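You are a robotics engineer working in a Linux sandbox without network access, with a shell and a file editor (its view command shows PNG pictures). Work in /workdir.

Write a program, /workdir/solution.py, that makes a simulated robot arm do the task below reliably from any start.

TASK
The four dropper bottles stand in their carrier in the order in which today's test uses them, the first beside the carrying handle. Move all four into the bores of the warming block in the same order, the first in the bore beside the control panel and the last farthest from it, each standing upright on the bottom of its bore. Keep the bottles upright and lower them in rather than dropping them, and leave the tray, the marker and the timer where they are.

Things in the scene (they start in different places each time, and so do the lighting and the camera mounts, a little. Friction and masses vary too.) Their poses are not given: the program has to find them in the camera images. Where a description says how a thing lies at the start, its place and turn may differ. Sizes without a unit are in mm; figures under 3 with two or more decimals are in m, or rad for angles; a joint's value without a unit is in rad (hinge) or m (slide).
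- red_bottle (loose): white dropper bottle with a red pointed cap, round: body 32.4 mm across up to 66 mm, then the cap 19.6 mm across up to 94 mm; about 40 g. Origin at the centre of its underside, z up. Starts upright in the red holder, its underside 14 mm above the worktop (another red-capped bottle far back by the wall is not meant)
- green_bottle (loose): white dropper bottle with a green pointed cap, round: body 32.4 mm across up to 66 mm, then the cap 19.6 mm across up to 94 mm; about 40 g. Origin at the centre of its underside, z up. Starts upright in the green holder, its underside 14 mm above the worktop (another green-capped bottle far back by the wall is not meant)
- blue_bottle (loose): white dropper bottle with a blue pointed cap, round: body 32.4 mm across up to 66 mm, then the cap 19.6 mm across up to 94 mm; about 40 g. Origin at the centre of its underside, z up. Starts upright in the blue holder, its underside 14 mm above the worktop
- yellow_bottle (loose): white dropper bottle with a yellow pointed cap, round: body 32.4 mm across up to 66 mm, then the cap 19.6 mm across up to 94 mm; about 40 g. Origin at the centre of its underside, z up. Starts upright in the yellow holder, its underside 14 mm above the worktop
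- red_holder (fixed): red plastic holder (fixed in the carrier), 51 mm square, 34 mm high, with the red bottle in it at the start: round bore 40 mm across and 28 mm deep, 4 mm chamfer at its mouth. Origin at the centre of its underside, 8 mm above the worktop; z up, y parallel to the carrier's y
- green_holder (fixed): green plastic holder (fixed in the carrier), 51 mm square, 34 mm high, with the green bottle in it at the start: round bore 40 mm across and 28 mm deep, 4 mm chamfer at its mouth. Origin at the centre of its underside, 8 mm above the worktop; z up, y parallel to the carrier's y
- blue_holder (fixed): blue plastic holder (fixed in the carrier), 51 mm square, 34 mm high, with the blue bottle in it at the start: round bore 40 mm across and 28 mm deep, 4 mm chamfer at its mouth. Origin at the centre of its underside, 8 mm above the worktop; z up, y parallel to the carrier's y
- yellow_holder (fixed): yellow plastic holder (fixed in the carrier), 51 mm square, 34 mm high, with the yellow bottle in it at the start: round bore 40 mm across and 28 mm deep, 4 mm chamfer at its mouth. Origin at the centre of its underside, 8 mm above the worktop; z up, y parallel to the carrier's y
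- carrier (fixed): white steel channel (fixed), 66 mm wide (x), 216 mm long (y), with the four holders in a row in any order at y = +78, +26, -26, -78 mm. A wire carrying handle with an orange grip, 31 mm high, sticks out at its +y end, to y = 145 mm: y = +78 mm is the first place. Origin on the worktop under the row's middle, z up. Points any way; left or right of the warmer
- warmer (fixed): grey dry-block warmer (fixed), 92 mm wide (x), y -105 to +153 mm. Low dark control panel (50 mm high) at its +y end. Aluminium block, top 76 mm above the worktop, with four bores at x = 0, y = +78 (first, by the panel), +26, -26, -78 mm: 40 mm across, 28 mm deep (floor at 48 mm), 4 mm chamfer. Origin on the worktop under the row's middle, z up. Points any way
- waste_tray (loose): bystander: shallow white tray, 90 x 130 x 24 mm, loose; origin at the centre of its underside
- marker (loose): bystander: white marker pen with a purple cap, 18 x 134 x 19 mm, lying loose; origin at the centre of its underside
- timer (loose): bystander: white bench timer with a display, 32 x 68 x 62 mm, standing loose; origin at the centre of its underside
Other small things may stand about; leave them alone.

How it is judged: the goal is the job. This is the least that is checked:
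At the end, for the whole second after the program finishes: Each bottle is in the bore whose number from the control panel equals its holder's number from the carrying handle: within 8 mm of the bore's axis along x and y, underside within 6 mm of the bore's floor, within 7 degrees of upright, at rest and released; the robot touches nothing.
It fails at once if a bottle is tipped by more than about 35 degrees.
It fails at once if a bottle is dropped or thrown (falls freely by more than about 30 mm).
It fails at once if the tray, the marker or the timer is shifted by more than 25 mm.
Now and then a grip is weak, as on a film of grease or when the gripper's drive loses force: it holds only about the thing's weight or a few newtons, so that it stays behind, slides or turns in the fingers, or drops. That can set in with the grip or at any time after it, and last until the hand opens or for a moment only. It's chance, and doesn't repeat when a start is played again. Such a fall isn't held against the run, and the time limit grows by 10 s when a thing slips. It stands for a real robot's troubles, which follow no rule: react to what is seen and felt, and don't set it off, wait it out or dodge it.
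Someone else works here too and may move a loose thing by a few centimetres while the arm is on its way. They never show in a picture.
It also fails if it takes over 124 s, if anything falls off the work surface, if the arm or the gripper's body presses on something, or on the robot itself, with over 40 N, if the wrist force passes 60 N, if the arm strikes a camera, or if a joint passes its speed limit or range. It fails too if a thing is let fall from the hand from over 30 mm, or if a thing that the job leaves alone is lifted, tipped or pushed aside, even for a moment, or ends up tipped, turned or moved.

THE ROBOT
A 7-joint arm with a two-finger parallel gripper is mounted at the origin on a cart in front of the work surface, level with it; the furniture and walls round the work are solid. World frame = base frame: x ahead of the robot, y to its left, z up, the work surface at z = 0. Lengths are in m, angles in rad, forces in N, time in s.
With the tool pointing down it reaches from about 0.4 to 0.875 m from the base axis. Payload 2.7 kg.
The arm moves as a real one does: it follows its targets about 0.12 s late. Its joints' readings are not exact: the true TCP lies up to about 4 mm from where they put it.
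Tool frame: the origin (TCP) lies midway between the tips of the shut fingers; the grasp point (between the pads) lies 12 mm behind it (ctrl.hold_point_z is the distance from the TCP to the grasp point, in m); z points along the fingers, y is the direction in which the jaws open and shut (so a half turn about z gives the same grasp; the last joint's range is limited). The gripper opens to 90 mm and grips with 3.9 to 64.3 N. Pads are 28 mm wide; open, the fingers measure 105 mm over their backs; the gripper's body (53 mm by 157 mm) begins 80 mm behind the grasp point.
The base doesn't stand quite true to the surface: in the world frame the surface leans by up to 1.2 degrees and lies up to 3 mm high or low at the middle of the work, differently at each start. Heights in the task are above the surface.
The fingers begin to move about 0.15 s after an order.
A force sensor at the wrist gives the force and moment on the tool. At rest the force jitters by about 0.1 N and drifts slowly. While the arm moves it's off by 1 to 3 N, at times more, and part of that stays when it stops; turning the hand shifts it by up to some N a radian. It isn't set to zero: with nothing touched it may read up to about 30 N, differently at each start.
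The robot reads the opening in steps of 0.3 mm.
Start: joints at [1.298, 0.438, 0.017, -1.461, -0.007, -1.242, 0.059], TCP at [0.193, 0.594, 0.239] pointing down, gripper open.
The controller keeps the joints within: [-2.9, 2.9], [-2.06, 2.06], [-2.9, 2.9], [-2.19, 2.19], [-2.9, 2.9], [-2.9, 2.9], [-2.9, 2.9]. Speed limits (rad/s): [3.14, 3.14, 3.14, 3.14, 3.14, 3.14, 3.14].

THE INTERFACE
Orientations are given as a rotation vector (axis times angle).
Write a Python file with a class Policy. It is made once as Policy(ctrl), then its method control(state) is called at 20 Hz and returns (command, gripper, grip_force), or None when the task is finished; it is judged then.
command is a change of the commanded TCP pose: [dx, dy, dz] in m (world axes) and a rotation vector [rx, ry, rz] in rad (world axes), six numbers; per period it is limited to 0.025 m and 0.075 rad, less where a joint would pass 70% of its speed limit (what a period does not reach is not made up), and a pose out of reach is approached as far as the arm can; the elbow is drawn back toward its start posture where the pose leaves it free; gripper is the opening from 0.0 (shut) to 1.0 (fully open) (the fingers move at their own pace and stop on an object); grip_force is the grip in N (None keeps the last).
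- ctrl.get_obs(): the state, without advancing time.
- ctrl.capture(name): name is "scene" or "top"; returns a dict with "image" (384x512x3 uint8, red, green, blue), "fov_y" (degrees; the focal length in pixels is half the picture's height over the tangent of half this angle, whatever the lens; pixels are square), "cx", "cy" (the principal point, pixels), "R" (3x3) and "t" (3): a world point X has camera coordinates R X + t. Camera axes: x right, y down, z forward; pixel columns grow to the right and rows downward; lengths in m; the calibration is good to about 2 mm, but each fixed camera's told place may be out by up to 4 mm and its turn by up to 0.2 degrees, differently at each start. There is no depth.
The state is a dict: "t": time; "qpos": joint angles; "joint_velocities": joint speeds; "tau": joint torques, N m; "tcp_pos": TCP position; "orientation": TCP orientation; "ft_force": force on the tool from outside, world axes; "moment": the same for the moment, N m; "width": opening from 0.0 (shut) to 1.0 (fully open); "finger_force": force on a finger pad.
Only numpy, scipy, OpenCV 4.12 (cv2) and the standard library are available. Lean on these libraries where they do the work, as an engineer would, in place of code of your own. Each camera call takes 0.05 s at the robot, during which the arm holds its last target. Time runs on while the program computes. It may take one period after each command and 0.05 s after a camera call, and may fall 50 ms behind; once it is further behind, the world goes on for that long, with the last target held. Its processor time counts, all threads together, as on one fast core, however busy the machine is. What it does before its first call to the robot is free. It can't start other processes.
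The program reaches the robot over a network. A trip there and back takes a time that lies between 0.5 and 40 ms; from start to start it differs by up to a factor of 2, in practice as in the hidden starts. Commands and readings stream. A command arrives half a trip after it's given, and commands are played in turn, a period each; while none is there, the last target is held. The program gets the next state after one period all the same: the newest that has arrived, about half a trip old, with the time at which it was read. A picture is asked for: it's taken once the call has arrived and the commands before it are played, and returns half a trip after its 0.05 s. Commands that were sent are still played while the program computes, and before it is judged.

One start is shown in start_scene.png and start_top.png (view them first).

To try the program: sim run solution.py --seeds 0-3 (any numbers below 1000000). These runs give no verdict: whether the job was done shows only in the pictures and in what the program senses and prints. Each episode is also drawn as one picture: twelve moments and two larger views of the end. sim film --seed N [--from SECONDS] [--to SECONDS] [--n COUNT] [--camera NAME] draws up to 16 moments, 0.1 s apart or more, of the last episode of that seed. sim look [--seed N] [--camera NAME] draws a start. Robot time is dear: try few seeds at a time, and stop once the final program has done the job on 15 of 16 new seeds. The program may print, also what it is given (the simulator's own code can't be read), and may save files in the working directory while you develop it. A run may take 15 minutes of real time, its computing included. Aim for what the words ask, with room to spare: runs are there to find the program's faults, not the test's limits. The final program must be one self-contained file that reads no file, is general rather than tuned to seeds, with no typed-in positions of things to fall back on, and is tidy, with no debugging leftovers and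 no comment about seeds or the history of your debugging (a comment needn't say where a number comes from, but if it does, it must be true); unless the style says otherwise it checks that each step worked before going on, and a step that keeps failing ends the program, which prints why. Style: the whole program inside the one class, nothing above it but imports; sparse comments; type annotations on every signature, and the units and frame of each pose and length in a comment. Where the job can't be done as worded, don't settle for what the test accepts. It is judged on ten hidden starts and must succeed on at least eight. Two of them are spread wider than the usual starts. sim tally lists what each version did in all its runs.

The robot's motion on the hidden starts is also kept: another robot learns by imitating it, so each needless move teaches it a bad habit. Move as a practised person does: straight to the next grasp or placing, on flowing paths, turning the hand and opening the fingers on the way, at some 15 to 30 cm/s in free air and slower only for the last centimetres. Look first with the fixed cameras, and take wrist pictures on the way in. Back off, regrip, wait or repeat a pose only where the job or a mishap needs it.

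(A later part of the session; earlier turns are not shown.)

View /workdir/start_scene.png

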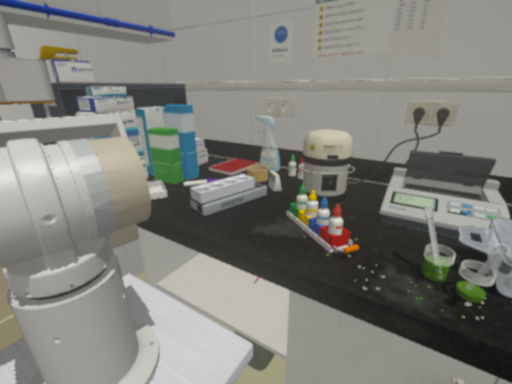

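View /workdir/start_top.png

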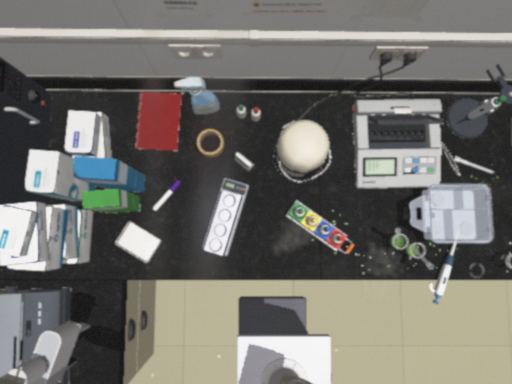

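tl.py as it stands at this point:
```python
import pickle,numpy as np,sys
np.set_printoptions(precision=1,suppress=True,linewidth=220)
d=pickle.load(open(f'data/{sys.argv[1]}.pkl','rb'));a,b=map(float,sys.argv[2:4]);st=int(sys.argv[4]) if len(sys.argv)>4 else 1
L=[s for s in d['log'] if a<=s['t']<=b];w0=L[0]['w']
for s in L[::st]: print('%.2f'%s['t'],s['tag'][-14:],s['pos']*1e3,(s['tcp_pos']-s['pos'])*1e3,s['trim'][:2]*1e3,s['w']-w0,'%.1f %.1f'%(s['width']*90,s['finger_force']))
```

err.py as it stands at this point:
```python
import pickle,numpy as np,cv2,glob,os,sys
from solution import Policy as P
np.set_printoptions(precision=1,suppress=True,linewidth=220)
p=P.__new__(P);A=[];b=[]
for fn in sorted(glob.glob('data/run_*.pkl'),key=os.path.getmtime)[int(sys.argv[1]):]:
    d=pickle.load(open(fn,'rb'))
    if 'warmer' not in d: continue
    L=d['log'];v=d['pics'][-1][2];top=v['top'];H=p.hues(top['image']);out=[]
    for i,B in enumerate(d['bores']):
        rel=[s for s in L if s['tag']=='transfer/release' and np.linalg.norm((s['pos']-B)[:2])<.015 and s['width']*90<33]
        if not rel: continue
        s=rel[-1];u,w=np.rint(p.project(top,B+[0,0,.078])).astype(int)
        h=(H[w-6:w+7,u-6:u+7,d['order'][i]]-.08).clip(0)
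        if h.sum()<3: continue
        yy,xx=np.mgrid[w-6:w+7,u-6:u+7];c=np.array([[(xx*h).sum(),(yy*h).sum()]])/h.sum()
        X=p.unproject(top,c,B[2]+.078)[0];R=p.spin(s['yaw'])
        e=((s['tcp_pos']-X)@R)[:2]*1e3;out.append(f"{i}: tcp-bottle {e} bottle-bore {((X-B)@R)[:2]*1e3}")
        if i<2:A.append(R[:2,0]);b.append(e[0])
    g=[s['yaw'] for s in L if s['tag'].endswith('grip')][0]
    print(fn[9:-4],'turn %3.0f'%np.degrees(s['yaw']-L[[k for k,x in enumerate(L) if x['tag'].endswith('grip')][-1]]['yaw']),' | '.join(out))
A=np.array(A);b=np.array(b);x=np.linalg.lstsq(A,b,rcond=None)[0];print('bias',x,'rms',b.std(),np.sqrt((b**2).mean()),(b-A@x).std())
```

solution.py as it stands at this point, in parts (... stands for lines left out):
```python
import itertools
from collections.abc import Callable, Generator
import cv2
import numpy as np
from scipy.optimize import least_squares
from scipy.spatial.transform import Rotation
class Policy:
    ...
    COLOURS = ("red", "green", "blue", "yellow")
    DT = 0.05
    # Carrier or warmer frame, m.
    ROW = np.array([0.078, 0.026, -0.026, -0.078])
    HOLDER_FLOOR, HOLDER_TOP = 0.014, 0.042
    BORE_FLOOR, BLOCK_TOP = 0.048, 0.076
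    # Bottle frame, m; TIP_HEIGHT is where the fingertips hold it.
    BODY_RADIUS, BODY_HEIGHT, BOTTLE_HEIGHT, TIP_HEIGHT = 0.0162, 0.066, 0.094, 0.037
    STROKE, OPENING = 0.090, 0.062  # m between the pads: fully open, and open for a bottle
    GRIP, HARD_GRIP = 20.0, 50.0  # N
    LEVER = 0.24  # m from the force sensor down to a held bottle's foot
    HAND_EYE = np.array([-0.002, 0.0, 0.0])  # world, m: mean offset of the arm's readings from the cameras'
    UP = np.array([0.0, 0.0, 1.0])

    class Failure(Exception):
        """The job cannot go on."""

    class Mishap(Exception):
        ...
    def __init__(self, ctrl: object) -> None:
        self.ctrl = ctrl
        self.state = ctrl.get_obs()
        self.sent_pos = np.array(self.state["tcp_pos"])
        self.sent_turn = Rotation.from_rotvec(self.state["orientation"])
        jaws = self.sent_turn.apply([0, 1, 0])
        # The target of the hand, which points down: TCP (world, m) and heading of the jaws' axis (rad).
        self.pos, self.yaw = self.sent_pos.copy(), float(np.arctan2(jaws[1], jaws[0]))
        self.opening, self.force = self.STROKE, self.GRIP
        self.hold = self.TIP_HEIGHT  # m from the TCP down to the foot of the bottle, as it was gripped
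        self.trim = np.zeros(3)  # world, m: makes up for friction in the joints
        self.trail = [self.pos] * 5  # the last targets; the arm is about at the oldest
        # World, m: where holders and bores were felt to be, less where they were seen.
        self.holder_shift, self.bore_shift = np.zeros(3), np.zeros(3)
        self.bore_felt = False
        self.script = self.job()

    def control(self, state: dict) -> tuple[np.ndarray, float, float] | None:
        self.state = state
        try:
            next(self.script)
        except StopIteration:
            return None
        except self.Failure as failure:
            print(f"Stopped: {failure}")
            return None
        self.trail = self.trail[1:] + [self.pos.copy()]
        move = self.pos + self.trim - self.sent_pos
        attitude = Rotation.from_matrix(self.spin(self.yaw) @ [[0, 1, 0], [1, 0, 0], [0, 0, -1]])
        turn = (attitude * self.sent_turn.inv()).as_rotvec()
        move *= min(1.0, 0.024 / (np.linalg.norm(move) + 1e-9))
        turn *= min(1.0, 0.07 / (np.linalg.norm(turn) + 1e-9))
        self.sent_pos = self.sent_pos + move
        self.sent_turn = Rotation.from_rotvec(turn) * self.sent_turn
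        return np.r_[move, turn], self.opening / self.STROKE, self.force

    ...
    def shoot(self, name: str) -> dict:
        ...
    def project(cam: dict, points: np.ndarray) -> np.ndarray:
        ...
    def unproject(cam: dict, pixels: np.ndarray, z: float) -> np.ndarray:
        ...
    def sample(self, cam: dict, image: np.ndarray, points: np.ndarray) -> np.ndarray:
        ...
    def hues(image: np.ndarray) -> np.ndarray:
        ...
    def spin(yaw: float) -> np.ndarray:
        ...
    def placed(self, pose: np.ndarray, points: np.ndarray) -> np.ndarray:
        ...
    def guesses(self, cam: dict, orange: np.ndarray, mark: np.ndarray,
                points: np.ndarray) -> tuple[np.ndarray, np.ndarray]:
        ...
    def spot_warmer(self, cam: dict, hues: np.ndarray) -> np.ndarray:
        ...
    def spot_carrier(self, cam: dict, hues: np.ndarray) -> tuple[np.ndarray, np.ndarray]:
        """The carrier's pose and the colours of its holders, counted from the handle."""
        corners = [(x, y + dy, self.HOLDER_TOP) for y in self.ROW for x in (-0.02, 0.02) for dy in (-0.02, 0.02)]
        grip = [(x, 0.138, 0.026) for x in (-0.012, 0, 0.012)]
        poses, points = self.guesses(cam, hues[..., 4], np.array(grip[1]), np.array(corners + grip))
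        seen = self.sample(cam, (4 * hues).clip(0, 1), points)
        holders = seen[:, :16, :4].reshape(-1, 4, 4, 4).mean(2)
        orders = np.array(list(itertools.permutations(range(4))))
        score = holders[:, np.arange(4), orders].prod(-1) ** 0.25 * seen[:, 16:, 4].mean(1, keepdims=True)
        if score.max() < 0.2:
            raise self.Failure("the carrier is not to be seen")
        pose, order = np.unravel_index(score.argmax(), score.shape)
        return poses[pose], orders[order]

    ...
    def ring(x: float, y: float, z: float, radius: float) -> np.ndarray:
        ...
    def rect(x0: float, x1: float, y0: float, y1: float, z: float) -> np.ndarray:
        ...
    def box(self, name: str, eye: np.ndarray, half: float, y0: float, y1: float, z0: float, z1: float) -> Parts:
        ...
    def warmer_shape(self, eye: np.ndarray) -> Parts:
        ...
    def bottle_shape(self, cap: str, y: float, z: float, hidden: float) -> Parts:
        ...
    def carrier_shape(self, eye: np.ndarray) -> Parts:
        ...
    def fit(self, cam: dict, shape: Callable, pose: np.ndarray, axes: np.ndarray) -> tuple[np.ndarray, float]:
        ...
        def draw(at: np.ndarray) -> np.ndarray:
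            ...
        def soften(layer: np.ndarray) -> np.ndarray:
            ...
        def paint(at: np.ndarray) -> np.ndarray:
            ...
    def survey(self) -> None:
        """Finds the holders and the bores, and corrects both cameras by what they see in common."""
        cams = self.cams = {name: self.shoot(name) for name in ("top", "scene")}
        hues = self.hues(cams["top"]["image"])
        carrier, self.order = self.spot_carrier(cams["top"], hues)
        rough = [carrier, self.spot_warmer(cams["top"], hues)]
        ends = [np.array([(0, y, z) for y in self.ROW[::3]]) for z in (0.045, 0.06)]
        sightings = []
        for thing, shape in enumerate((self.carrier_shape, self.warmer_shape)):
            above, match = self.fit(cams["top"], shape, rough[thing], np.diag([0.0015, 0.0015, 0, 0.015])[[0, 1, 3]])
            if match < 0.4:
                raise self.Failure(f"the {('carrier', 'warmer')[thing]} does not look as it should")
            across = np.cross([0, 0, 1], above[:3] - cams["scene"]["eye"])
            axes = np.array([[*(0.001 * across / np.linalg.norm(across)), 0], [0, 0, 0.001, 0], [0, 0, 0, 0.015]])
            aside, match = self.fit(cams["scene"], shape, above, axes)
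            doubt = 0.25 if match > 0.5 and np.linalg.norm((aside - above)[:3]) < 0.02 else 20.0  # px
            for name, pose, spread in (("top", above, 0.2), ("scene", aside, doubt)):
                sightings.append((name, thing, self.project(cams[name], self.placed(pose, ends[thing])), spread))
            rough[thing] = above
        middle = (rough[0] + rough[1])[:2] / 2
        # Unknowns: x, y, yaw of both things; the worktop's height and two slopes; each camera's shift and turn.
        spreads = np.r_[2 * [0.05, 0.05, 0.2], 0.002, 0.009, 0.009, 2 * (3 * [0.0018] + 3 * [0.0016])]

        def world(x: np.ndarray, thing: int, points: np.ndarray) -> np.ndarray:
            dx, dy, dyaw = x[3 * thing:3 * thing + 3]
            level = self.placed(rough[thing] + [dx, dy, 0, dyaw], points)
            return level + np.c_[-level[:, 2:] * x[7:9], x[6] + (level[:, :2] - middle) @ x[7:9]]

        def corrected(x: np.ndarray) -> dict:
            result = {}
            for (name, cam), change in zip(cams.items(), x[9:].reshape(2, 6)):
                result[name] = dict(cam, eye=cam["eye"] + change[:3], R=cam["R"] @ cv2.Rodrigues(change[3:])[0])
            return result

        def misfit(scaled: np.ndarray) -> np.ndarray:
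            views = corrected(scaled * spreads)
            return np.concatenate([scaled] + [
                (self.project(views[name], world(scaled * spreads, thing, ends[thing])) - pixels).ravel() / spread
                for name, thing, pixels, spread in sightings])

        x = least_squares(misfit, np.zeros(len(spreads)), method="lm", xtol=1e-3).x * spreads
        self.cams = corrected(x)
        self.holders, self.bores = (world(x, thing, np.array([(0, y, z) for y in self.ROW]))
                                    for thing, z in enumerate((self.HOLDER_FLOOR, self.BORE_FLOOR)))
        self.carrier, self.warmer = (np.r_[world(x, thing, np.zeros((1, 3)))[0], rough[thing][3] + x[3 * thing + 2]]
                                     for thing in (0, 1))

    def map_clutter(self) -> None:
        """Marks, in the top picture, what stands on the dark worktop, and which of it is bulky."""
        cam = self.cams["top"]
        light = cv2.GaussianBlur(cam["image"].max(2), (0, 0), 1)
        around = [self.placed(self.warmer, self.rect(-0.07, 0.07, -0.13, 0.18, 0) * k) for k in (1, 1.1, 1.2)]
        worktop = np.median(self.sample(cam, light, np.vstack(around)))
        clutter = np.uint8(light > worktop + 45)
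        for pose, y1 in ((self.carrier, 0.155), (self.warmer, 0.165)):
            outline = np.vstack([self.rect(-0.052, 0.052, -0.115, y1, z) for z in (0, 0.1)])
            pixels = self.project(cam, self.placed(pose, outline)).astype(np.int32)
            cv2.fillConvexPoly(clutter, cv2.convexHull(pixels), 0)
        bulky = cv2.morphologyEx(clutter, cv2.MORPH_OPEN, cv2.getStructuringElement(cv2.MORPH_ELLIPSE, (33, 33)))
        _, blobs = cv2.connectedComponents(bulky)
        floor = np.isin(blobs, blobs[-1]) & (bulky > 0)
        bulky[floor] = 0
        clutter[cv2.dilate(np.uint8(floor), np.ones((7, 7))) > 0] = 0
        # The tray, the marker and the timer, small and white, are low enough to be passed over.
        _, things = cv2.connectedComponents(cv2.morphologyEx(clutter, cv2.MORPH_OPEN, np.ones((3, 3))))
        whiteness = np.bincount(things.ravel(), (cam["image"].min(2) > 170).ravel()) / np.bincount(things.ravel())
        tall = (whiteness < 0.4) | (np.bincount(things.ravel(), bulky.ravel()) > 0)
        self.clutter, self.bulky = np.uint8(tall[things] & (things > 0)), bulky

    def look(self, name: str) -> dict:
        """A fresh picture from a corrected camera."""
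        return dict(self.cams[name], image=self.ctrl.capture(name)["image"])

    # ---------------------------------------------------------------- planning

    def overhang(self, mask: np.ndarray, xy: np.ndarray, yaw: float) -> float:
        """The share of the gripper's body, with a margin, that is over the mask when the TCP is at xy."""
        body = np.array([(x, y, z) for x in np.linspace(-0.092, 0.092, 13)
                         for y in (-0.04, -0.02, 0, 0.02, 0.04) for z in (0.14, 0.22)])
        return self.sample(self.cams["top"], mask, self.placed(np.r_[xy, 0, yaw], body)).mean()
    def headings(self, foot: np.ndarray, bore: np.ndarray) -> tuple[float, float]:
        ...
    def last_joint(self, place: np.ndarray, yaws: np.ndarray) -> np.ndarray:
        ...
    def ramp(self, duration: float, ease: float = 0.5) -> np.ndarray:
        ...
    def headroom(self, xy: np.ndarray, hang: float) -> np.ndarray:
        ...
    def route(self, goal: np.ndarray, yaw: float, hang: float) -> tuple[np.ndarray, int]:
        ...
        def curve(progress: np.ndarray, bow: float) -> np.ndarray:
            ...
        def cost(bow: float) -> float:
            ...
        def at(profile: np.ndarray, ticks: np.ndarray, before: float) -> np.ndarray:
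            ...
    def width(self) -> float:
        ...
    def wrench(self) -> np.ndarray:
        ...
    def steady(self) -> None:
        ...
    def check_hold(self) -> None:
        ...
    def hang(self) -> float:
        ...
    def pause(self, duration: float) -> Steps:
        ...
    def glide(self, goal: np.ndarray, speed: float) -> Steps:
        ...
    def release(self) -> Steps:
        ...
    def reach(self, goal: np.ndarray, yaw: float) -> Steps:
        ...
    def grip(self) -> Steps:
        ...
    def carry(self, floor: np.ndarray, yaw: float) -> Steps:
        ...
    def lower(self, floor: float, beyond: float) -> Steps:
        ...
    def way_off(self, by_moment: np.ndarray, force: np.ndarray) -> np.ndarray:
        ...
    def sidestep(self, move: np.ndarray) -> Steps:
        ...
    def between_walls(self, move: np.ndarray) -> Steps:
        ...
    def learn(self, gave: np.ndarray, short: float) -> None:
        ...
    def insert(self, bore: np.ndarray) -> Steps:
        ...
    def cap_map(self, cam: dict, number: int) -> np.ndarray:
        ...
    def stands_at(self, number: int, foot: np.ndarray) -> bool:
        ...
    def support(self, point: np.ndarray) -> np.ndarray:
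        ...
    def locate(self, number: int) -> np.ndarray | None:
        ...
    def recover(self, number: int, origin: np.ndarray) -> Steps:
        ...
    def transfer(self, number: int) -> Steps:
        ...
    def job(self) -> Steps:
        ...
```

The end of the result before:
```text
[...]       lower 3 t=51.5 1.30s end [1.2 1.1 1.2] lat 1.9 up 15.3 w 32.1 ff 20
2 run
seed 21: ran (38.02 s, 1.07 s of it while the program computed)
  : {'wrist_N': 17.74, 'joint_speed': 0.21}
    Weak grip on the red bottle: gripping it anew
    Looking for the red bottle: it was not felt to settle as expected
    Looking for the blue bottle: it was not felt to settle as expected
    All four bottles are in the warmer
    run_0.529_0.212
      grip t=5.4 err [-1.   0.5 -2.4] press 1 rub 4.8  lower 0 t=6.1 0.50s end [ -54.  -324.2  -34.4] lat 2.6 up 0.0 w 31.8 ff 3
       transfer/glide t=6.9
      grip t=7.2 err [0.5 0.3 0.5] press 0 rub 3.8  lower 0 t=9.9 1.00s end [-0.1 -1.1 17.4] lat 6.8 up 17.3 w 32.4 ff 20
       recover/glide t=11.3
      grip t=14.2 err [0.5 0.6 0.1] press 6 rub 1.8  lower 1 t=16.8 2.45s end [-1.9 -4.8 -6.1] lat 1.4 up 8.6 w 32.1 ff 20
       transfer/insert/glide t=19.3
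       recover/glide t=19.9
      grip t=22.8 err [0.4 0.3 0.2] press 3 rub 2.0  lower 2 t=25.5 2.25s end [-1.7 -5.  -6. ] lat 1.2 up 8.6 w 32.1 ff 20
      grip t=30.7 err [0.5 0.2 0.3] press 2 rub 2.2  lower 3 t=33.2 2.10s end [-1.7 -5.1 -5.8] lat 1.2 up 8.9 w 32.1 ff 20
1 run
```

```bash
cd /workdir; python3 tl.py run_0.522_-0.158 20.8 21.7|cut -c1-20,90-;python3 tl.py run_0.529_0.212 5.9 6.9|cut -c1-20,90-; python3 - <<'E'
s=open('solution.py').read()
print(len(s.splitlines()))
print(s[s.index("    # ---------------------------------------------------------------- planning"):])
E
```

```text
20.84 transfer/carry
20.89 transfer/carry 20.0
20.94 transfer/carry 20.0
20.99 transfer/lower.4 6.3
21.04 transfer/lower.4 1.8
21.09 transfer/lower.4 1.5
21.14 transfer/lower.4 1.5
21.19 transfer/lower.4 1.5
21.24 transfer/lower.4 1.5
21.29 transfer/lower.4 1.5
21.34 transfer/lower.4 1.5
21.39 transfer/lower.4 1.5
21.44 ansfer/release.4 1.5
21.49 ansfer/release.4 1.5
21.54 ansfer/release.4 1.5
21.59 ansfer/release.4 1.5
21.64 ansfer/release0.0
21.69 ansfer/release0.0
5.92 transfer/carry 
5.97 transfer/carry  19.9
6.02 transfer/carry  19.9
6.07 transfer/lower .4 6.3
6.12 transfer/lower .7 2.8
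6.17 transfer/lower .8 49.8
6.22 transfer/lower .8 49.8
6.27 transfer/lower .8 49.7
6.32 transfer/lower 49.7
6.37 transfer/lower 49.7
6.42 transfer/lower 49.7
6.47 transfer/lower 7
6.52 transfer/lower 7
6.57 transfer/lower 49.7
6.62 ansfer/release 49.7
6.67 ansfer/release 19.8
6.72 ansfer/release 19.8
6.77 ansfer/release 19.8
6.82 ansfer/release 1.7
6.87 ansfer/release 
795
    # ---------------------------------------------------------------- planning

    def overhang(self, mask: np.ndarray, xy: np.ndarray, yaw: float) -> float:
        """The share of the gripper's body, with a margin, that is over the mask when the TCP is at xy."""
        body = np.array([(x, y, z) for x in np.linspace(-0.092, 0.092, 13)
                         for y in (-0.04, -0.02, 0, 0.02, 0.04) for z in (0.14, 0.22)])
        return self.sample(self.cams["top"], mask, self.placed(np.r_[xy, 0, yaw], body)).mean()

    def headings(self, foot: np.ndarray, bore: np.ndarray) -> tuple[float, float]:
        """Headings of the jaws for taking a bottle and for placing it.

        Each lies roughly across its row and keeps the gripper's body off the clutter. They are kept
        alike, so that an error in taking the bottle is undone in placing it.
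        """
        row = min((self.carrier, self.warmer), key=lambda pose: np.linalg.norm((pose[:3] - foot)[:2]))
        beside_row = abs((foot - row[:3]) @ self.spin(row[3])[:, 0]) > 0.03
        skews = np.radians(np.arange(-30, 31, 5))
        takes, puts = row[3] + beside_row * np.pi / 2 + skews, self.warmer[3] + skews
        take_cost, put_cost = (np.array([5 * self.overhang(self.clutter, place[:2], yaw) for yaw in yaws])
                               + 0.08 * skews ** 2 for place, yaws in ((foot, takes), (bore, puts)))
        turns = (puts - takes[:, None] + np.pi / 2) % np.pi - np.pi / 2
        i, j = np.unravel_index((take_cost[:, None] + put_cost + 0.1 * abs(turns)).argmin(), turns.shape)
        # Of the equivalent grasps, the nearest that keeps the last joint well within its range.
        options = self.yaw + (takes[i] - self.yaw) % np.pi + np.pi * np.arange(-2, 2)
        joint = np.maximum(abs(self.last_joint(foot, options)), abs(self.last_joint(bore, options + turns[i, j])))
        take = options[np.argmin(abs(options - self.yaw) + 20 * (joint - 2.4).clip(0))]
        return take, take + turns[i, j]

    def last_joint(self, place: np.ndarray, yaws: np.ndarray) -> np.ndarray:
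        """About what the last joint would read with the hand over the place at these headings."""
        swing = np.arctan2(place[1], place[0]) - np.arctan2(self.pos[1], self.pos[0])
        return self.state["qpos"][6] + swing - (yaws - self.yaw)

    def ramp(self, duration: float, ease: float = 0.5) -> np.ndarray:
        """Progress from 0 to 1 per period: a steady pace for `duration` s, its ends smoothed over `ease` s."""
        pace = np.convolve(np.ones(int(duration / self.DT) + 1), np.hanning(int(ease / self.DT) + 2)[1:-1])
        return np.cumsum(pace) / pace.sum()

    def headroom(self, xy: np.ndarray, hang: float) -> np.ndarray:
        """The lowest safe TCP height (m) at each xy, with a load that hangs `hang` m under the TCP."""
        reach = 0.04 if hang else 0.056
        need = np.full(len(xy), self.warmer[2] + self.BLOCK_TOP + 0.012)
        for foot in self.feet.values():
            gap = (np.linalg.norm(xy - foot[:2], axis=1) - reach).clip(0)
            need = np.maximum(need, foot[2] + self.BOTTLE_HEIGHT + 0.012 - 5 * gap)
        return need + hang

    def route(self, goal: np.ndarray, yaw: float, hang: float) -> tuple[np.ndarray, int]:
        """Poses, one per period, that rise, cross and sink to the goal in one sweep.

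        Also returns the index from which the motion is straight down.
        """
        start, span = self.pos, (goal - self.pos)[:2]
        distance = np.linalg.norm(span)
        aside = np.array([-span[1], span[0]]) / (distance + 1e-9)

        def curve(progress: np.ndarray, bow: float) -> np.ndarray:
            return start[:2] + np.outer(progress, span) + np.outer(4 * bow * progress * (1 - progress), aside)

        def cost(bow: float) -> float:
            progress = np.linspace(0.1, 0.9, 9)
            xy = curve(progress, bow)
            over = sum(self.overhang(self.bulky, p, self.yaw + k * (yaw - self.yaw)) for p, k in zip(xy, progress))
            return 5 * over + abs(bow) + 3 * (0.39 - np.linalg.norm(xy, axis=1)).clip(0).max()

        bow = min(distance * np.array([0, -0.07, 0.07, -0.15, 0.15, -0.25, 0.25]), key=cost)
        progress = self.ramp(max(distance / 0.28, abs(yaw - self.yaw) / 1.1), 0.6)
        xy = curve(progress, bow)
        # A load is given room to have slid in the fingers on the way.
        need = self.headroom(xy, hang) + (0.025 * (3 * progress).clip(0, 1) if hang else 0)
        apex = max(need.max() + 0.012, start[2], goal[2])
        left, ahead = np.linalg.norm(xy - start[:2], axis=1), np.linalg.norm(xy - goal[:2], axis=1)
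        if hang:
            need = np.minimum(need, start[2] + 0.042 + 4 * left)
        need[(left < 0.0015) | (ahead < 0.0015)] = -np.inf
        rise = start[2] + (apex - start[2]) * self.ramp((apex - start[2]) / 0.2)
        fall = (apex - goal[2]) * self.ramp((apex - goal[2]) / 0.17, 0.7)

        def at(profile: np.ndarray, ticks: np.ndarray, before: float) -> np.ndarray:
            return np.interp(ticks, np.arange(len(profile)), profile, left=before)

        ticks = np.arange(len(progress))
        cross = next(n for n in itertools.count() if (at(rise, ticks + n, start[2]) >= need).all())
        ticks += cross
        sink = next(n for n in itertools.count(max(len(rise) - 6, cross + len(progress) - len(fall) + 4, 0))
                    if (at(rise, ticks, start[2]) - at(fall, ticks - n, 0) >= need).all())
        ticks = np.arange(sink + len(fall))
        done = at(progress, ticks - cross, 0)
        heights = at(rise, ticks, start[2]) - at(fall, ticks - sink, 0)
        return np.c_[curve(done, bow), heights, self.yaw + done * (yaw - self.yaw)], cross + len(progress)

    # ---------------------------------------------------------------- motion and touch

    def width(self) -> float:
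        return self.state["width"] * self.STROKE

    def wrench(self) -> np.ndarray:
        """The force on a held bottle's foot (world, N, not zeroed); the moment shows its level part best."""
        moment = self.state["moment"]
        return np.array([-moment[1] / self.LEVER, moment[0] / self.LEVER, self.state["ft_force"][2]])

    def steady(self) -> None:
        """Trims away the level tracking error while the hand moves slowly straight down."""
        recent = self.trail[0] - self.pos
        if np.linalg.norm(recent[:2]) < 0.002 and abs(recent[2]) < 0.02:
            self.trim[:2] = (self.trim + 0.1 * (self.trail[0] - self.state["tcp_pos"]))[:2].clip(-0.003, 0.003)

    def check_hold(self) -> None:
        """Squeezes harder if the pads' force sags; raises Mishap if the bottle is gone."""
        if self.width() < 0.012:
            raise self.Mishap("it left the fingers")
        if self.state["finger_force"] < 0.75 * self.GRIP:
            self.force = self.HARD_GRIP

    def hang(self) -> float:
        """How far the held bottle's foot is under the TCP (m), at the least; farther if it has slid to its cap."""
        return self.hold if self.width() > 0.027 else self.BODY_HEIGHT - 0.004

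    def pause(self, duration: float) -> Steps:
        for _ in range(round(duration / self.DT)):
            yield

    def glide(self, goal: np.ndarray, speed: float) -> Steps:
        start = self.pos
        for progress in self.ramp(np.linalg.norm(goal - start) / speed, 0.3):
            self.pos = start + progress * (goal - start)
            yield

    def release(self) -> Steps:
        self.opening, self.force = self.OPENING, self.GRIP
        for tick in range(30):
            if tick < 3:
                self.pos = self.pos + 0.0005 * self.UP
            yield
            if self.width() > 2 * self.BODY_RADIUS + 0.006:
                return
        raise self.Failure("the fingers do not open")

    def reach(self, goal: np.ndarray, yaw: float) -> Steps:
        """Takes the open hand to the goal (TCP), stopping if the fingers land on something."""
        self.opening = self.OPENING
        poses, straight = self.route(goal, yaw, 0.0)
        rest = self.wrench()
        for tick, pose in enumerate(poses):
            self.pos, self.yaw = pose[:3], pose[3]
            if tick < straight - 6:
                self.trim *= 0.9
                rest += 0.3 * (self.wrench() - rest)
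            elif (self.wrench() - rest)[2] > 8:
                self.pos = np.r_[self.pos[:2], self.state["tcp_pos"][2] + 0.003]
                if self.pos[2] > goal[2] + 0.015:
                    raise self.Mishap("the fingers landed on something")
                return
            yield

    def grip(self) -> Steps:
        self.opening = 0.0
        rest = self.wrench()
        for tick in range(30):
            last = self.width()
            if last > 0.04 and (self.wrench() - rest)[2] > 4:
                self.pos = self.pos + 0.001 * self.UP
            elif tick in (4, 5, 6):
                # Cancel the arm's last settling, which would press the gripped bottle onto its seat.
                self.pos = self.pos + 0.0004 * self.UP
            yield
            if tick > 4 and (self.state["finger_force"] > 0.8 * self.GRIP or abs(self.width() - last) < 2e-4):
                break
        if abs(self.width() - 2 * self.BODY_RADIUS) > 0.004:
            raise self.Mishap(f"the fingers shut to {1e3 * self.width():.0f} mm")
        # Give way if the jaws press the bottle against its holder's wall.
        jaws = self.spin(self.yaw)[:, 0]
        push = (self.wrench() - rest) @ jaws
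        if abs(push) > 2.5:
            give = np.clip(5e-4 * push, -0.003, 0.003) * jaws
            self.pos = self.pos + give
            self.holder_shift += 1.5 * give
            if not self.bore_felt:
                self.bore_shift += 1.5 * give

    def carry(self, floor: np.ndarray, yaw: float) -> Steps:
        """Lifts the held bottle and brings it above a bore's floor.

        Returns False, at once, if the grip weakens while the bottle can still be set straight back.
        """
        start = self.pos
        poses, straight = self.route(floor + (self.hold + 0.03) * self.UP, yaw, self.hold)
        for pose in poses[:straight]:
            self.check_hold()
            slid = self.hang() - self.hold
            if (slid > 0 or self.force > self.GRIP) and np.linalg.norm((self.pos - start)[:2]) < 0.015:
                return False
            height = min(pose[2] + slid, max(pose[2], self.pos[2] + 0.005))
            self.pos, self.yaw = np.r_[pose[:2], height], pose[3]
            self.trim *= 0.9
            yield
        return True

    def lower(self, floor: float, beyond: float) -> Steps:
        """Sinks the held bottle, giving way sideways, until it is borne or `beyond` m past the floor's height.

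        Returns the TCP height (m) at which it stopped and, if it was borne, the way off its support.
        """
        speed = max(0.0, (self.trail[-2] - self.trail[-1])[2] / self.DT)
        rest, readings, touched, borne, waited = self.wrench(), [], False, 0, 0
        for _ in range(200):
            self.check_hold()
            readings.append((self.wrench(), self.state["ft_force"]))
            height, force = self.state["tcp_pos"][2], self.wrench() - rest
            sideways = np.linalg.norm(force[:2]) - 0.7 - 0.2 * max(force[2], 0)
            above = height - self.hang() - floor
            if above > 0.042 and force[2] < 3:
                rest += 0.5 * force
            elif sideways > 0:
                touched = True
                self.pos = self.pos + np.r_[force[:2], 0] / np.linalg.norm(force[:2]) * min(3e-4 * sideways, 7e-4)
            if not touched and not borne:
                self.steady()
            if force[2] > 4:
                if not borne:
                    first = len(readings) - 1
                speed, borne = 0.0, borne + 1
                self.pos = np.r_[self.pos[:2], height]
                if borne >= (2 if above < 0.005 else 5):
                    free = np.mean(readings[max(first - 5, 0):max(first - 1, 1)], 0)
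                    return height, self.way_off(*(np.mean(readings[first:first + 2], 0) - free))
            elif self.pos[2] < floor + self.hold - beyond:
                waited += 1
                if waited > 3:
                    return height, None
            else:
                if speed > 0.025:
                    borne = 0
                wanted = np.interp(self.pos[2] - self.hang() - floor,
                                   [0.003, 0.007, 0.033, 0.045, 0.08], [0.012, 0.032, 0.032, 0.09, 0.17])
                speed = min(wanted, speed + (0.1 if borne else 0.6) * self.DT)
                self.pos = self.pos - speed * self.DT * self.UP
            yield
        raise self.Failure("the bottle neither goes down nor comes to rest")

    def way_off(self, by_moment: np.ndarray, force: np.ndarray) -> np.ndarray:
        """The level direction (world) from a rim that bears the bottle toward the bore.

        Support under one edge shows as a moment that the force does not explain, and a chamfer pushes
        inward, on top of the push toward the base that comes from the arm's yielding.
        """
        outward = self.pos[:2] / np.linalg.norm(self.pos[:2])
        way = (force - by_moment)[:2] + 0.3 * (force[:2] + 0.15 * force[2] * outward)
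        return np.r_[way, 0] / (np.linalg.norm(way) + 1e-9)

    def sidestep(self, move: np.ndarray) -> Steps:
        """Moves the held bottle slowly by a level step (world, m). Returns whether it met a wall instead."""
        rest, length = self.wrench(), np.linalg.norm(move)
        for tick in range(round(length / 0.0008) + 3):
            self.check_hold()
            if (rest - self.wrench()) @ move > 1.2 * length:
                return True
            if tick < round(length / 0.0008):
                self.pos = self.pos + 0.0008 * move / length
            yield
        return False

    def between_walls(self, move: np.ndarray) -> Steps:
        """Moves the raised bottle by a level step (world, m), unless it turns out to be inside a bore."""
        if not (yield from self.sidestep(move)):
            return False
        wall, way = self.state["tcp_pos"], move / np.linalg.norm(move)
        yield from self.glide(np.r_[wall[:2], self.pos[2]] - 0.002 * way, 0.05)
        yield from self.pause(0.15)
        if not (yield from self.sidestep(-0.012 * way)):
            return False
        yield from self.glide(np.r_[(wall + self.state["tcp_pos"])[:2] / 2, self.pos[2]], 0.05)
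        yield from self.pause(0.15)
        return True

    def learn(self, gave: np.ndarray, short: float) -> None:
        """Takes to the next bottles how far this one gave way (world, m) and how much too high it stood (m)."""
        # A bottle that gave way ended at the wall, so the bore's middle lies farther on.
        length = np.linalg.norm(gave)
        change = gave * min(2 * length, length + 0.002, 0.006) / (length + 1e-9)
        jaws = self.spin(self.yaw)[:, 0]
        self.bore_shift += change
        if short < 0.006:
            self.bore_shift[2] += max(short, -0.005) * (0.5 if self.bore_felt else 1)
        if not self.bore_felt:
            self.holder_shift += 0.5 * (change @ jaws) * jaws
        self.bore_felt = True

    def insert(self, bore: np.ndarray) -> Steps:
        """Stands the held bottle on the floor of the bore. Returns whether touch leaves no doubt of it."""
        aim = np.r_[self.pos[:2], bore[2] + self.bore_shift[2]]
        # At a rim, first follow the touch, then try places round the aim.
        for angle in 3 * [None] + list(np.radians([90, 270, 0, 180, 45, 135, 225, 315])):
            height, way = yield from self.lower(aim[2], 0.009)
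            short = height - self.hold - aim[2]
            if height - self.hang() - aim[2] < 0.018:
                self.learn(np.r_[(self.pos - aim)[:2], 0], short)
                if short < -0.0055:
                    # It may have slid up until the fingertips met the block, where they would jam in opening.
                    yield from self.glide(np.r_[self.pos[:2], height + 0.002], 0.05)
                return way is not None and abs(short) < 0.0055
            # It stands high: on the bore's rim, or on its floor after sliding in the fingers.
            yield from self.glide(np.r_[self.pos[:2], height + 0.007], 0.05)
            yield from self.pause(0.15)
            if angle is None and way is not None:
                move = 0.0055 * way
            else:
                move = np.r_[(aim - self.pos)[:2], 0] + 0.008 * self.spin(self.yaw + (angle or 0))[:, 0]
            if (yield from self.between_walls(move)):
                yield from self.lower(height - self.hang(), 0.003)
                return False
        raise self.Failure("the bore cannot be found by touch")

    # ---------------------------------------------------------------- mishaps

    def cap_map(self, cam: dict, number: int) -> np.ndarray:
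        return cv2.GaussianBlur(self.hues(cam["image"])[..., self.order[number]], (0, 0), 0.7)

    def stands_at(self, number: int, foot: np.ndarray) -> bool:
        """Whether the scene camera sees the bottle's cap where it would be if it stood on this point."""
        cam = self.look("scene")
        now, before = (self.cap_map(view, number) for view in (cam, self.cams["scene"]))
        if not np.array_equal(foot, self.holders[number]):
            now = np.where(abs(now - before) > 0.05, now, 0)
        return self.sample(cam, cv2.dilate(now, np.ones((3, 3))), foot + 0.081 * self.UP) > 0.15

    def support(self, point: np.ndarray) -> np.ndarray:
        """Where a bottle would stand that is set down above or below this point."""
        seats = np.vstack([self.holders, self.bores])
        gaps = np.linalg.norm((seats - point)[:, :2], axis=1)
        if gaps.min() < 0.011:
            return seats[gaps.argmin()]
        for pose, half, y1, top in ((self.warmer, 0.033, 0.105, self.BLOCK_TOP), (self.warmer, 0.046, 0.153, 0.044),
                                    (self.carrier, 0.026, 0.105, self.HOLDER_TOP)):
            x, y, _ = (point - pose[:3]) @ self.spin(pose[3])
            if abs(x) < half and -0.105 < y < y1:
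                return np.r_[point[:2], pose[2] + top]
        return np.r_[point[:2], (self.carrier[2] + self.warmer[2]) / 2]

    def locate(self, number: int) -> np.ndarray | None:
        """Where the bottle stands, from its cap in both pictures; None if it is not seen."""
        top, scene = self.look("top"), self.look("scene")
        above, aside = self.cap_map(top, number), self.cap_map(scene, number)
        home = np.r_[self.holders[number], self.carrier[3]]
        corners = self.sample(top, above, self.placed(home, self.rect(-0.021, 0.021, -0.021, 0.021, 0.028)))
        shoulder = self.sample(top, above, self.placed(home, self.ring(0, 0, 0.055, 0.013)))
        if np.median(shoulder) < 0.6 * np.median(corners) and np.median(corners) > 0.15:
            return self.holders[number]
        above_before, aside_before = (self.cap_map(self.cams[name], number) for name in ("top", "scene"))
        new = np.uint8((above > 0.14) & (cv2.dilate(above_before, np.ones((3, 3))) < 0.1))
        aside = cv2.dilate(np.where(abs(aside - aside_before) > 0.05, aside, 0), np.ones((3, 3)))
        _, _, stats, centres = cv2.connectedComponentsWithStats(new)
        found = []
        for centre in centres[(stats[:, 4] >= 8) & (stats[:, 4] <= 90)]:
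            foot = self.warmer[:3] + self.BORE_FLOOR * self.UP
            for _ in range(2):
                foot = self.support(self.unproject(top, centre[None], foot[2] + 0.079)[0])
            in_bore = (foot == self.bores).all(1).any()
            found.append((self.sample(scene, aside, foot + 0.079 * self.UP) + 0.2 * in_bore, foot))
        score, foot = max(found, key=lambda entry: entry[0], default=(0, None))
        return foot if score > 0.15 else None

    def recover(self, number: int, origin: np.ndarray) -> Steps:
        """Frees the hand, looks for the bottle, and returns where it stands."""
        yield from self.release()
        seat = min((origin, self.bores[number]), key=lambda foot: np.linalg.norm((foot - self.pos)[:2]))
        yield from self.glide(np.r_[self.pos[:2], max(self.pos[2], seat[2] + self.BOTTLE_HEIGHT + 0.03)], 0.18)
        if self.stands_at(number, seat):
            return seat
        # Clear the top camera's view, to one side and if need be to the other.
        bearing = np.arctan2(self.pos[1], self.pos[0])
        inward = 1 if self.pos[1] < (self.carrier[1] + self.warmer[1]) / 2 else -1
        for swing in (0.55 * inward, -0.55 * inward):
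            aside = self.spin(bearing + swing) @ [0.42, 0, 0.24]
            yield from self.reach(aside, self.yaw + bearing + swing - np.arctan2(self.pos[1], self.pos[0]))
            foot = self.locate(number)
            if foot is not None:
                return foot
        raise self.Failure(f"the {self.COLOURS[self.order[number]]} bottle is nowhere to be seen upright")

    # ---------------------------------------------------------------- the job

    def transfer(self, number: int) -> Steps:
        foot, bore = self.feet[number], self.bores[number]
        take, put = self.headings(foot, bore)
        along_pads = self.spin(take)[:, 1]
        yield from self.reach(foot + self.holder_shift + self.TIP_HEIGHT * self.UP, take)
        del self.feet[number]
        height = self.pos[2]
        for _ in range(4):
            yield from self.grip()
            grasp, self.hold = np.r_[self.pos[:2], height], self.state["tcp_pos"][2] - foot[2]
            # The jaws centre the bottle one way only; along the pads it stays where it stood.
            off_centre = (foot - self.state["tcp_pos"]) @ along_pads * self.spin(put)[:, 1]
            if (yield from self.carry(bore + self.bore_shift - off_centre, put)):
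                break
            print(f"Weak grip on the {self.COLOURS[self.order[number]]} bottle: gripping it anew")
            self.pos, self.yaw = np.r_[grasp[:2], self.pos[2]], take
            yield from self.lower(foot[2], -0.001)
            yield from self.release()
            yield from self.glide(grasp, 0.1)
        else:
            raise self.Failure("the grip keeps giving way")
        sure = yield from self.insert(bore)
        yield from self.release()
        if not sure:
            raise self.Mishap("it was not felt to settle as expected")
        self.feet[number] = bore

    def job(self) -> Steps:
        self.survey()
        self.map_clutter()
        self.feet = dict(enumerate(self.holders))  # world, m: the underside of each standing bottle
        yield
        for number, bore in enumerate(self.bores):
            colour, tries = self.COLOURS[self.order[number]], 0
            while not np.array_equal(self.feet[number], bore):
                tries += 1
                if tries > 4:
                    raise self.Failure(f"the {colour} bottle cannot be got into its bore")
                origin = self.feet[number]
                try:
                    yield from self.transfer(number)
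                except self.Mishap as mishap:
                    print(f"Looking for the {colour} bottle: {mishap}")
                    self.feet.pop(number, None)
                    self.feet[number] = yield from self.recover(number, origin)
        clear = self.bores[-1][2] + self.BOTTLE_HEIGHT + 0.02
        if self.pos[2] < clear:
            yield from self.glide(np.r_[self.pos[:2], clear], 0.18)
        yield from self.pause(0.2)
        print("All four bottles are in the warmer")
```

```bash
cd /workdir; python3 - <<'E'
s=open('solution.py').read()
def rep(a,b):
    global s
    assert s.count(a)==1,a
    s=s.replace(a,b)
rep("    GRIP, HARD_GRIP = 20.0, 50.0  # N\n","    GRIP = 20.0  # N\n")
rep("self.opening, self.force = self.STROKE, self.GRIP","self.opening = self.STROKE")
rep("self.opening / self.STROKE, self.force","self.opening / self.STROKE, self.GRIP")
rep("self.opening, self.force = self.OPENING, self.GRIP","self.opening = self.OPENING")
rep('''        """Squeezes harder if the pads' force sags; raises Mishap if the bottle is gone."""\n''',"")
rep('''        if self.state["finger_force"] < 0.75 * self.GRIP:
            self.force = self.HARD_GRIP
''',"")
rep('''            if (slid > 0 or self.force > self.GRIP) and np''','''            weak = slid > 0 or self.state["finger_force"] < 0.75 * self.GRIP
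            if weak and np''')
rep('''            short = height - self.hold - aim[2]
            if height - self.hang() - aim[2] < 0.018:
''','''            short, above = height - self.hold - aim[2], height - self.hang() - aim[2]
            if above > 0.07:
                raise self.Failure("something is in the way above the bore")
            if above < (0.015 if self.bore_felt else 0.011):
''')
rep('''        if self.stands_at(number, seat):''','''        if np.linalg.norm((seat - self.pos)[:2]) < 0.035 and self.stands_at(number, seat):''')
rep('''        body = np.array([(x, y, z) for x in np.linspace''','''        # Along the jaws' axis, across it and above the worktop, m.
        body = np.array([(x, y, z) for x in np.linspace''')
rep('''        corners = self.sample(top, above''','''        # In its own holder the bottle shows as a white ring in the holder's colour (holder's frame, m).
        corners = self.sample(top, above''')
rep('''        for pose, half, y1, top in ((self.warmer''','''        # Half width, +y end and height (own frame, m) of the block, the warmer's base and the holders.
        for pose, half, y1, top in ((self.warmer''')
rep('''        corners = [(x, y + dy''','''        # Carrier frame, m.
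        corners = [(x, y + dy''')
rep('''        ends = [np.array(''','''        # The ends of each row at about half height (own frame, m) stand for what a camera saw of it.
        ends = [np.array(''')
rep('''        around = [self.placed(''','''        # Outlines are in the carrier's and the warmer's own frames, m.
        around = [self.placed(''')
rep("rest, readings, touched, borne, waited = self.wrench(), [], False, 0, 0","rest, readings, touched, borne, first, waited = self.wrench(), [], False, 0, 0, 0")
open('solution.py','w').write(s)
E
cat > off.py <<'E'
import pickle,glob,numpy as np,time,cv2
from solution import Policy
cv2.setNumThreads(1)
sets={}
for fn in sorted(glob.glob('data/s*.pkl')):
    d=pickle.load(open(fn,'rb')); sets[fn]={n:d[n][0] for n in('top','scene')}
obs=d['obs']
for fn in glob.glob('data/run_*.pkl'):
    d=pickle.load(open(fn,'rb'))
    if any(k in fn for k in('0.574','0.475_0.095','0.538','0.484_0.221','0.500','0.546','0.416','0.529','0.544')): sets[fn]={n:dict(c,t=-c['R']@c['eye']) for n,c in d['cams'].items()}
class C:
    def __init__(s,c,g): s.c,s.g=c,g
    def get_obs(s): return obs
    def capture(s,n): return dict(s.c[n],image=(s.c[n]['image']*np.array(s.g)).clip(0,255).astype(np.uint8))
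for k,c in sets.items():
    out=[];ref=None
    for g in([1,1,1],[.55,.55,.55],[1.35,1.35,1.35],[1.1,1,.8],[.82,1,1.12]):
        p=Policy(C(c,g))
        try:
            p.survey();p.map_clutter();r=np.r_[p.holders,p.bores]
            if ref is None: ref=r;o=p.order;p.feet=dict(enumerate(p.holders));H=[p.headings(a,b) for a,b in zip(p.holders,p.bores)];out.append(str([int(np.degrees(b-a)) for a,b in H])+' over %.2f'%max(max(p.overhang(p.clutter,x[:2],a),p.overhang(p.clutter,y[:2],b)) for (a,b),x,y in zip(H,p.holders,p.bores)))
            else: out.append('%.1f%s'%(abs(r-ref).max()*1e3,'' if (o==p.order).all() else ' ORDER'))
        except p.Failure as e: out.append(str(e))
    print(k[5:],out,flush=True)
E
OPENBLAS_NUM_THREADS=1 python3 off.py
```

```text
s0.pkl ['[-43, -48, 16, 46] over 0.08', '0.6', '0.9', '0.1', '0.3']
s1.pkl ['[1, 1, 1, 1] over 0.00', '0.8', '0.7', '0.6', '0.8']
s10.pkl ['[-50, 24, 14, 34] over 0.08', '0.3', '0.6', '0.3', '0.1']
s11.pkl ['[1, 1, 1, 1] over 0.08', '1.1', '0.5', '0.2', '0.2']
s12.pkl ['[-2, -2, -2, -2] over 0.01', '0.2', '0.6', '0.1', '0.1']
s13.pkl ['[32, -32, -32, -32] over 0.10', '0.1', '0.3', '0.1', '0.2']
s2.pkl ['[-13, 41, 1, 1] over 0.15', '0.7', '0.7', '0.2', '0.1']
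s3.pkl ['[3, 3, 3, 3] over 0.00', '0.4', '1.3', '0.5', '0.2']
s4.pkl ['[3, 3, 3, -1] over 0.02', '0.3', '1.0', '0.4', '0.1']
s5.pkl ['[-26, -26, -26, -26] over 0.00', '0.4', '1.3', '0.1', '0.1']
s6.pkl ['[-1, -1, -1, -1] over 0.00', '0.2', '1.1', '0.3', 'the warmer is not to be seen']
s7.pkl ['[-1, -1, -1, -1] over 0.00', '1.2', '0.6', '0.0', '0.1']
s8.pkl ['[20, 0, 0, 0] over 0.02', '0.2', '1.1', '0.3', '0.3']
s9.pkl ['[1, 1, 1, 1] over 0.00', '0.2', '0.7', '0.6', '0.1']
run_0.574_-0.154.pkl ['[-1, -1, -16, -51] over 0.09', '0.3', '0.7', '0.2', '0.2']
run_0.544_-0.092.pkl ['[6, 6, 6, 6] over 0.00', '0.2', '1.2', '0.1', '0.2']
run_0.500_-0.081.pkl ['[2, -2, -2, -2] over 0.00', '0.3', '0.6', '0.2', '0.3']
run_0.546_-0.217.pkl ['[2, 2, 2, 2] over 0.15', '0.2', '0.3', '0.2', '0.2']
run_0.475_0.095.pkl ['[-11, -11, -41, 48] over 0.02', '0.2', '0.2', '0.1', '0.3']
run_0.484_0.221.pkl ['[27, 27, -32, 27] over 0.00', '0.2', '0.5', '0.2', '0.4']
run_0.538_-0.127.pkl ['[2, 2, 2, 2] over 0.00', '0.3', '0.6', '0.1', '0.2']
run_0.416_-0.151.pkl ['[1, 1, 1, 1] over 0.00', '0.5', '0.6', '0.3', '0.3']
run_0.529_0.212.pkl ['[-1, -1, -1, -1] over 0.00', '0.2', '0.7', '0.1', '0.3']
```

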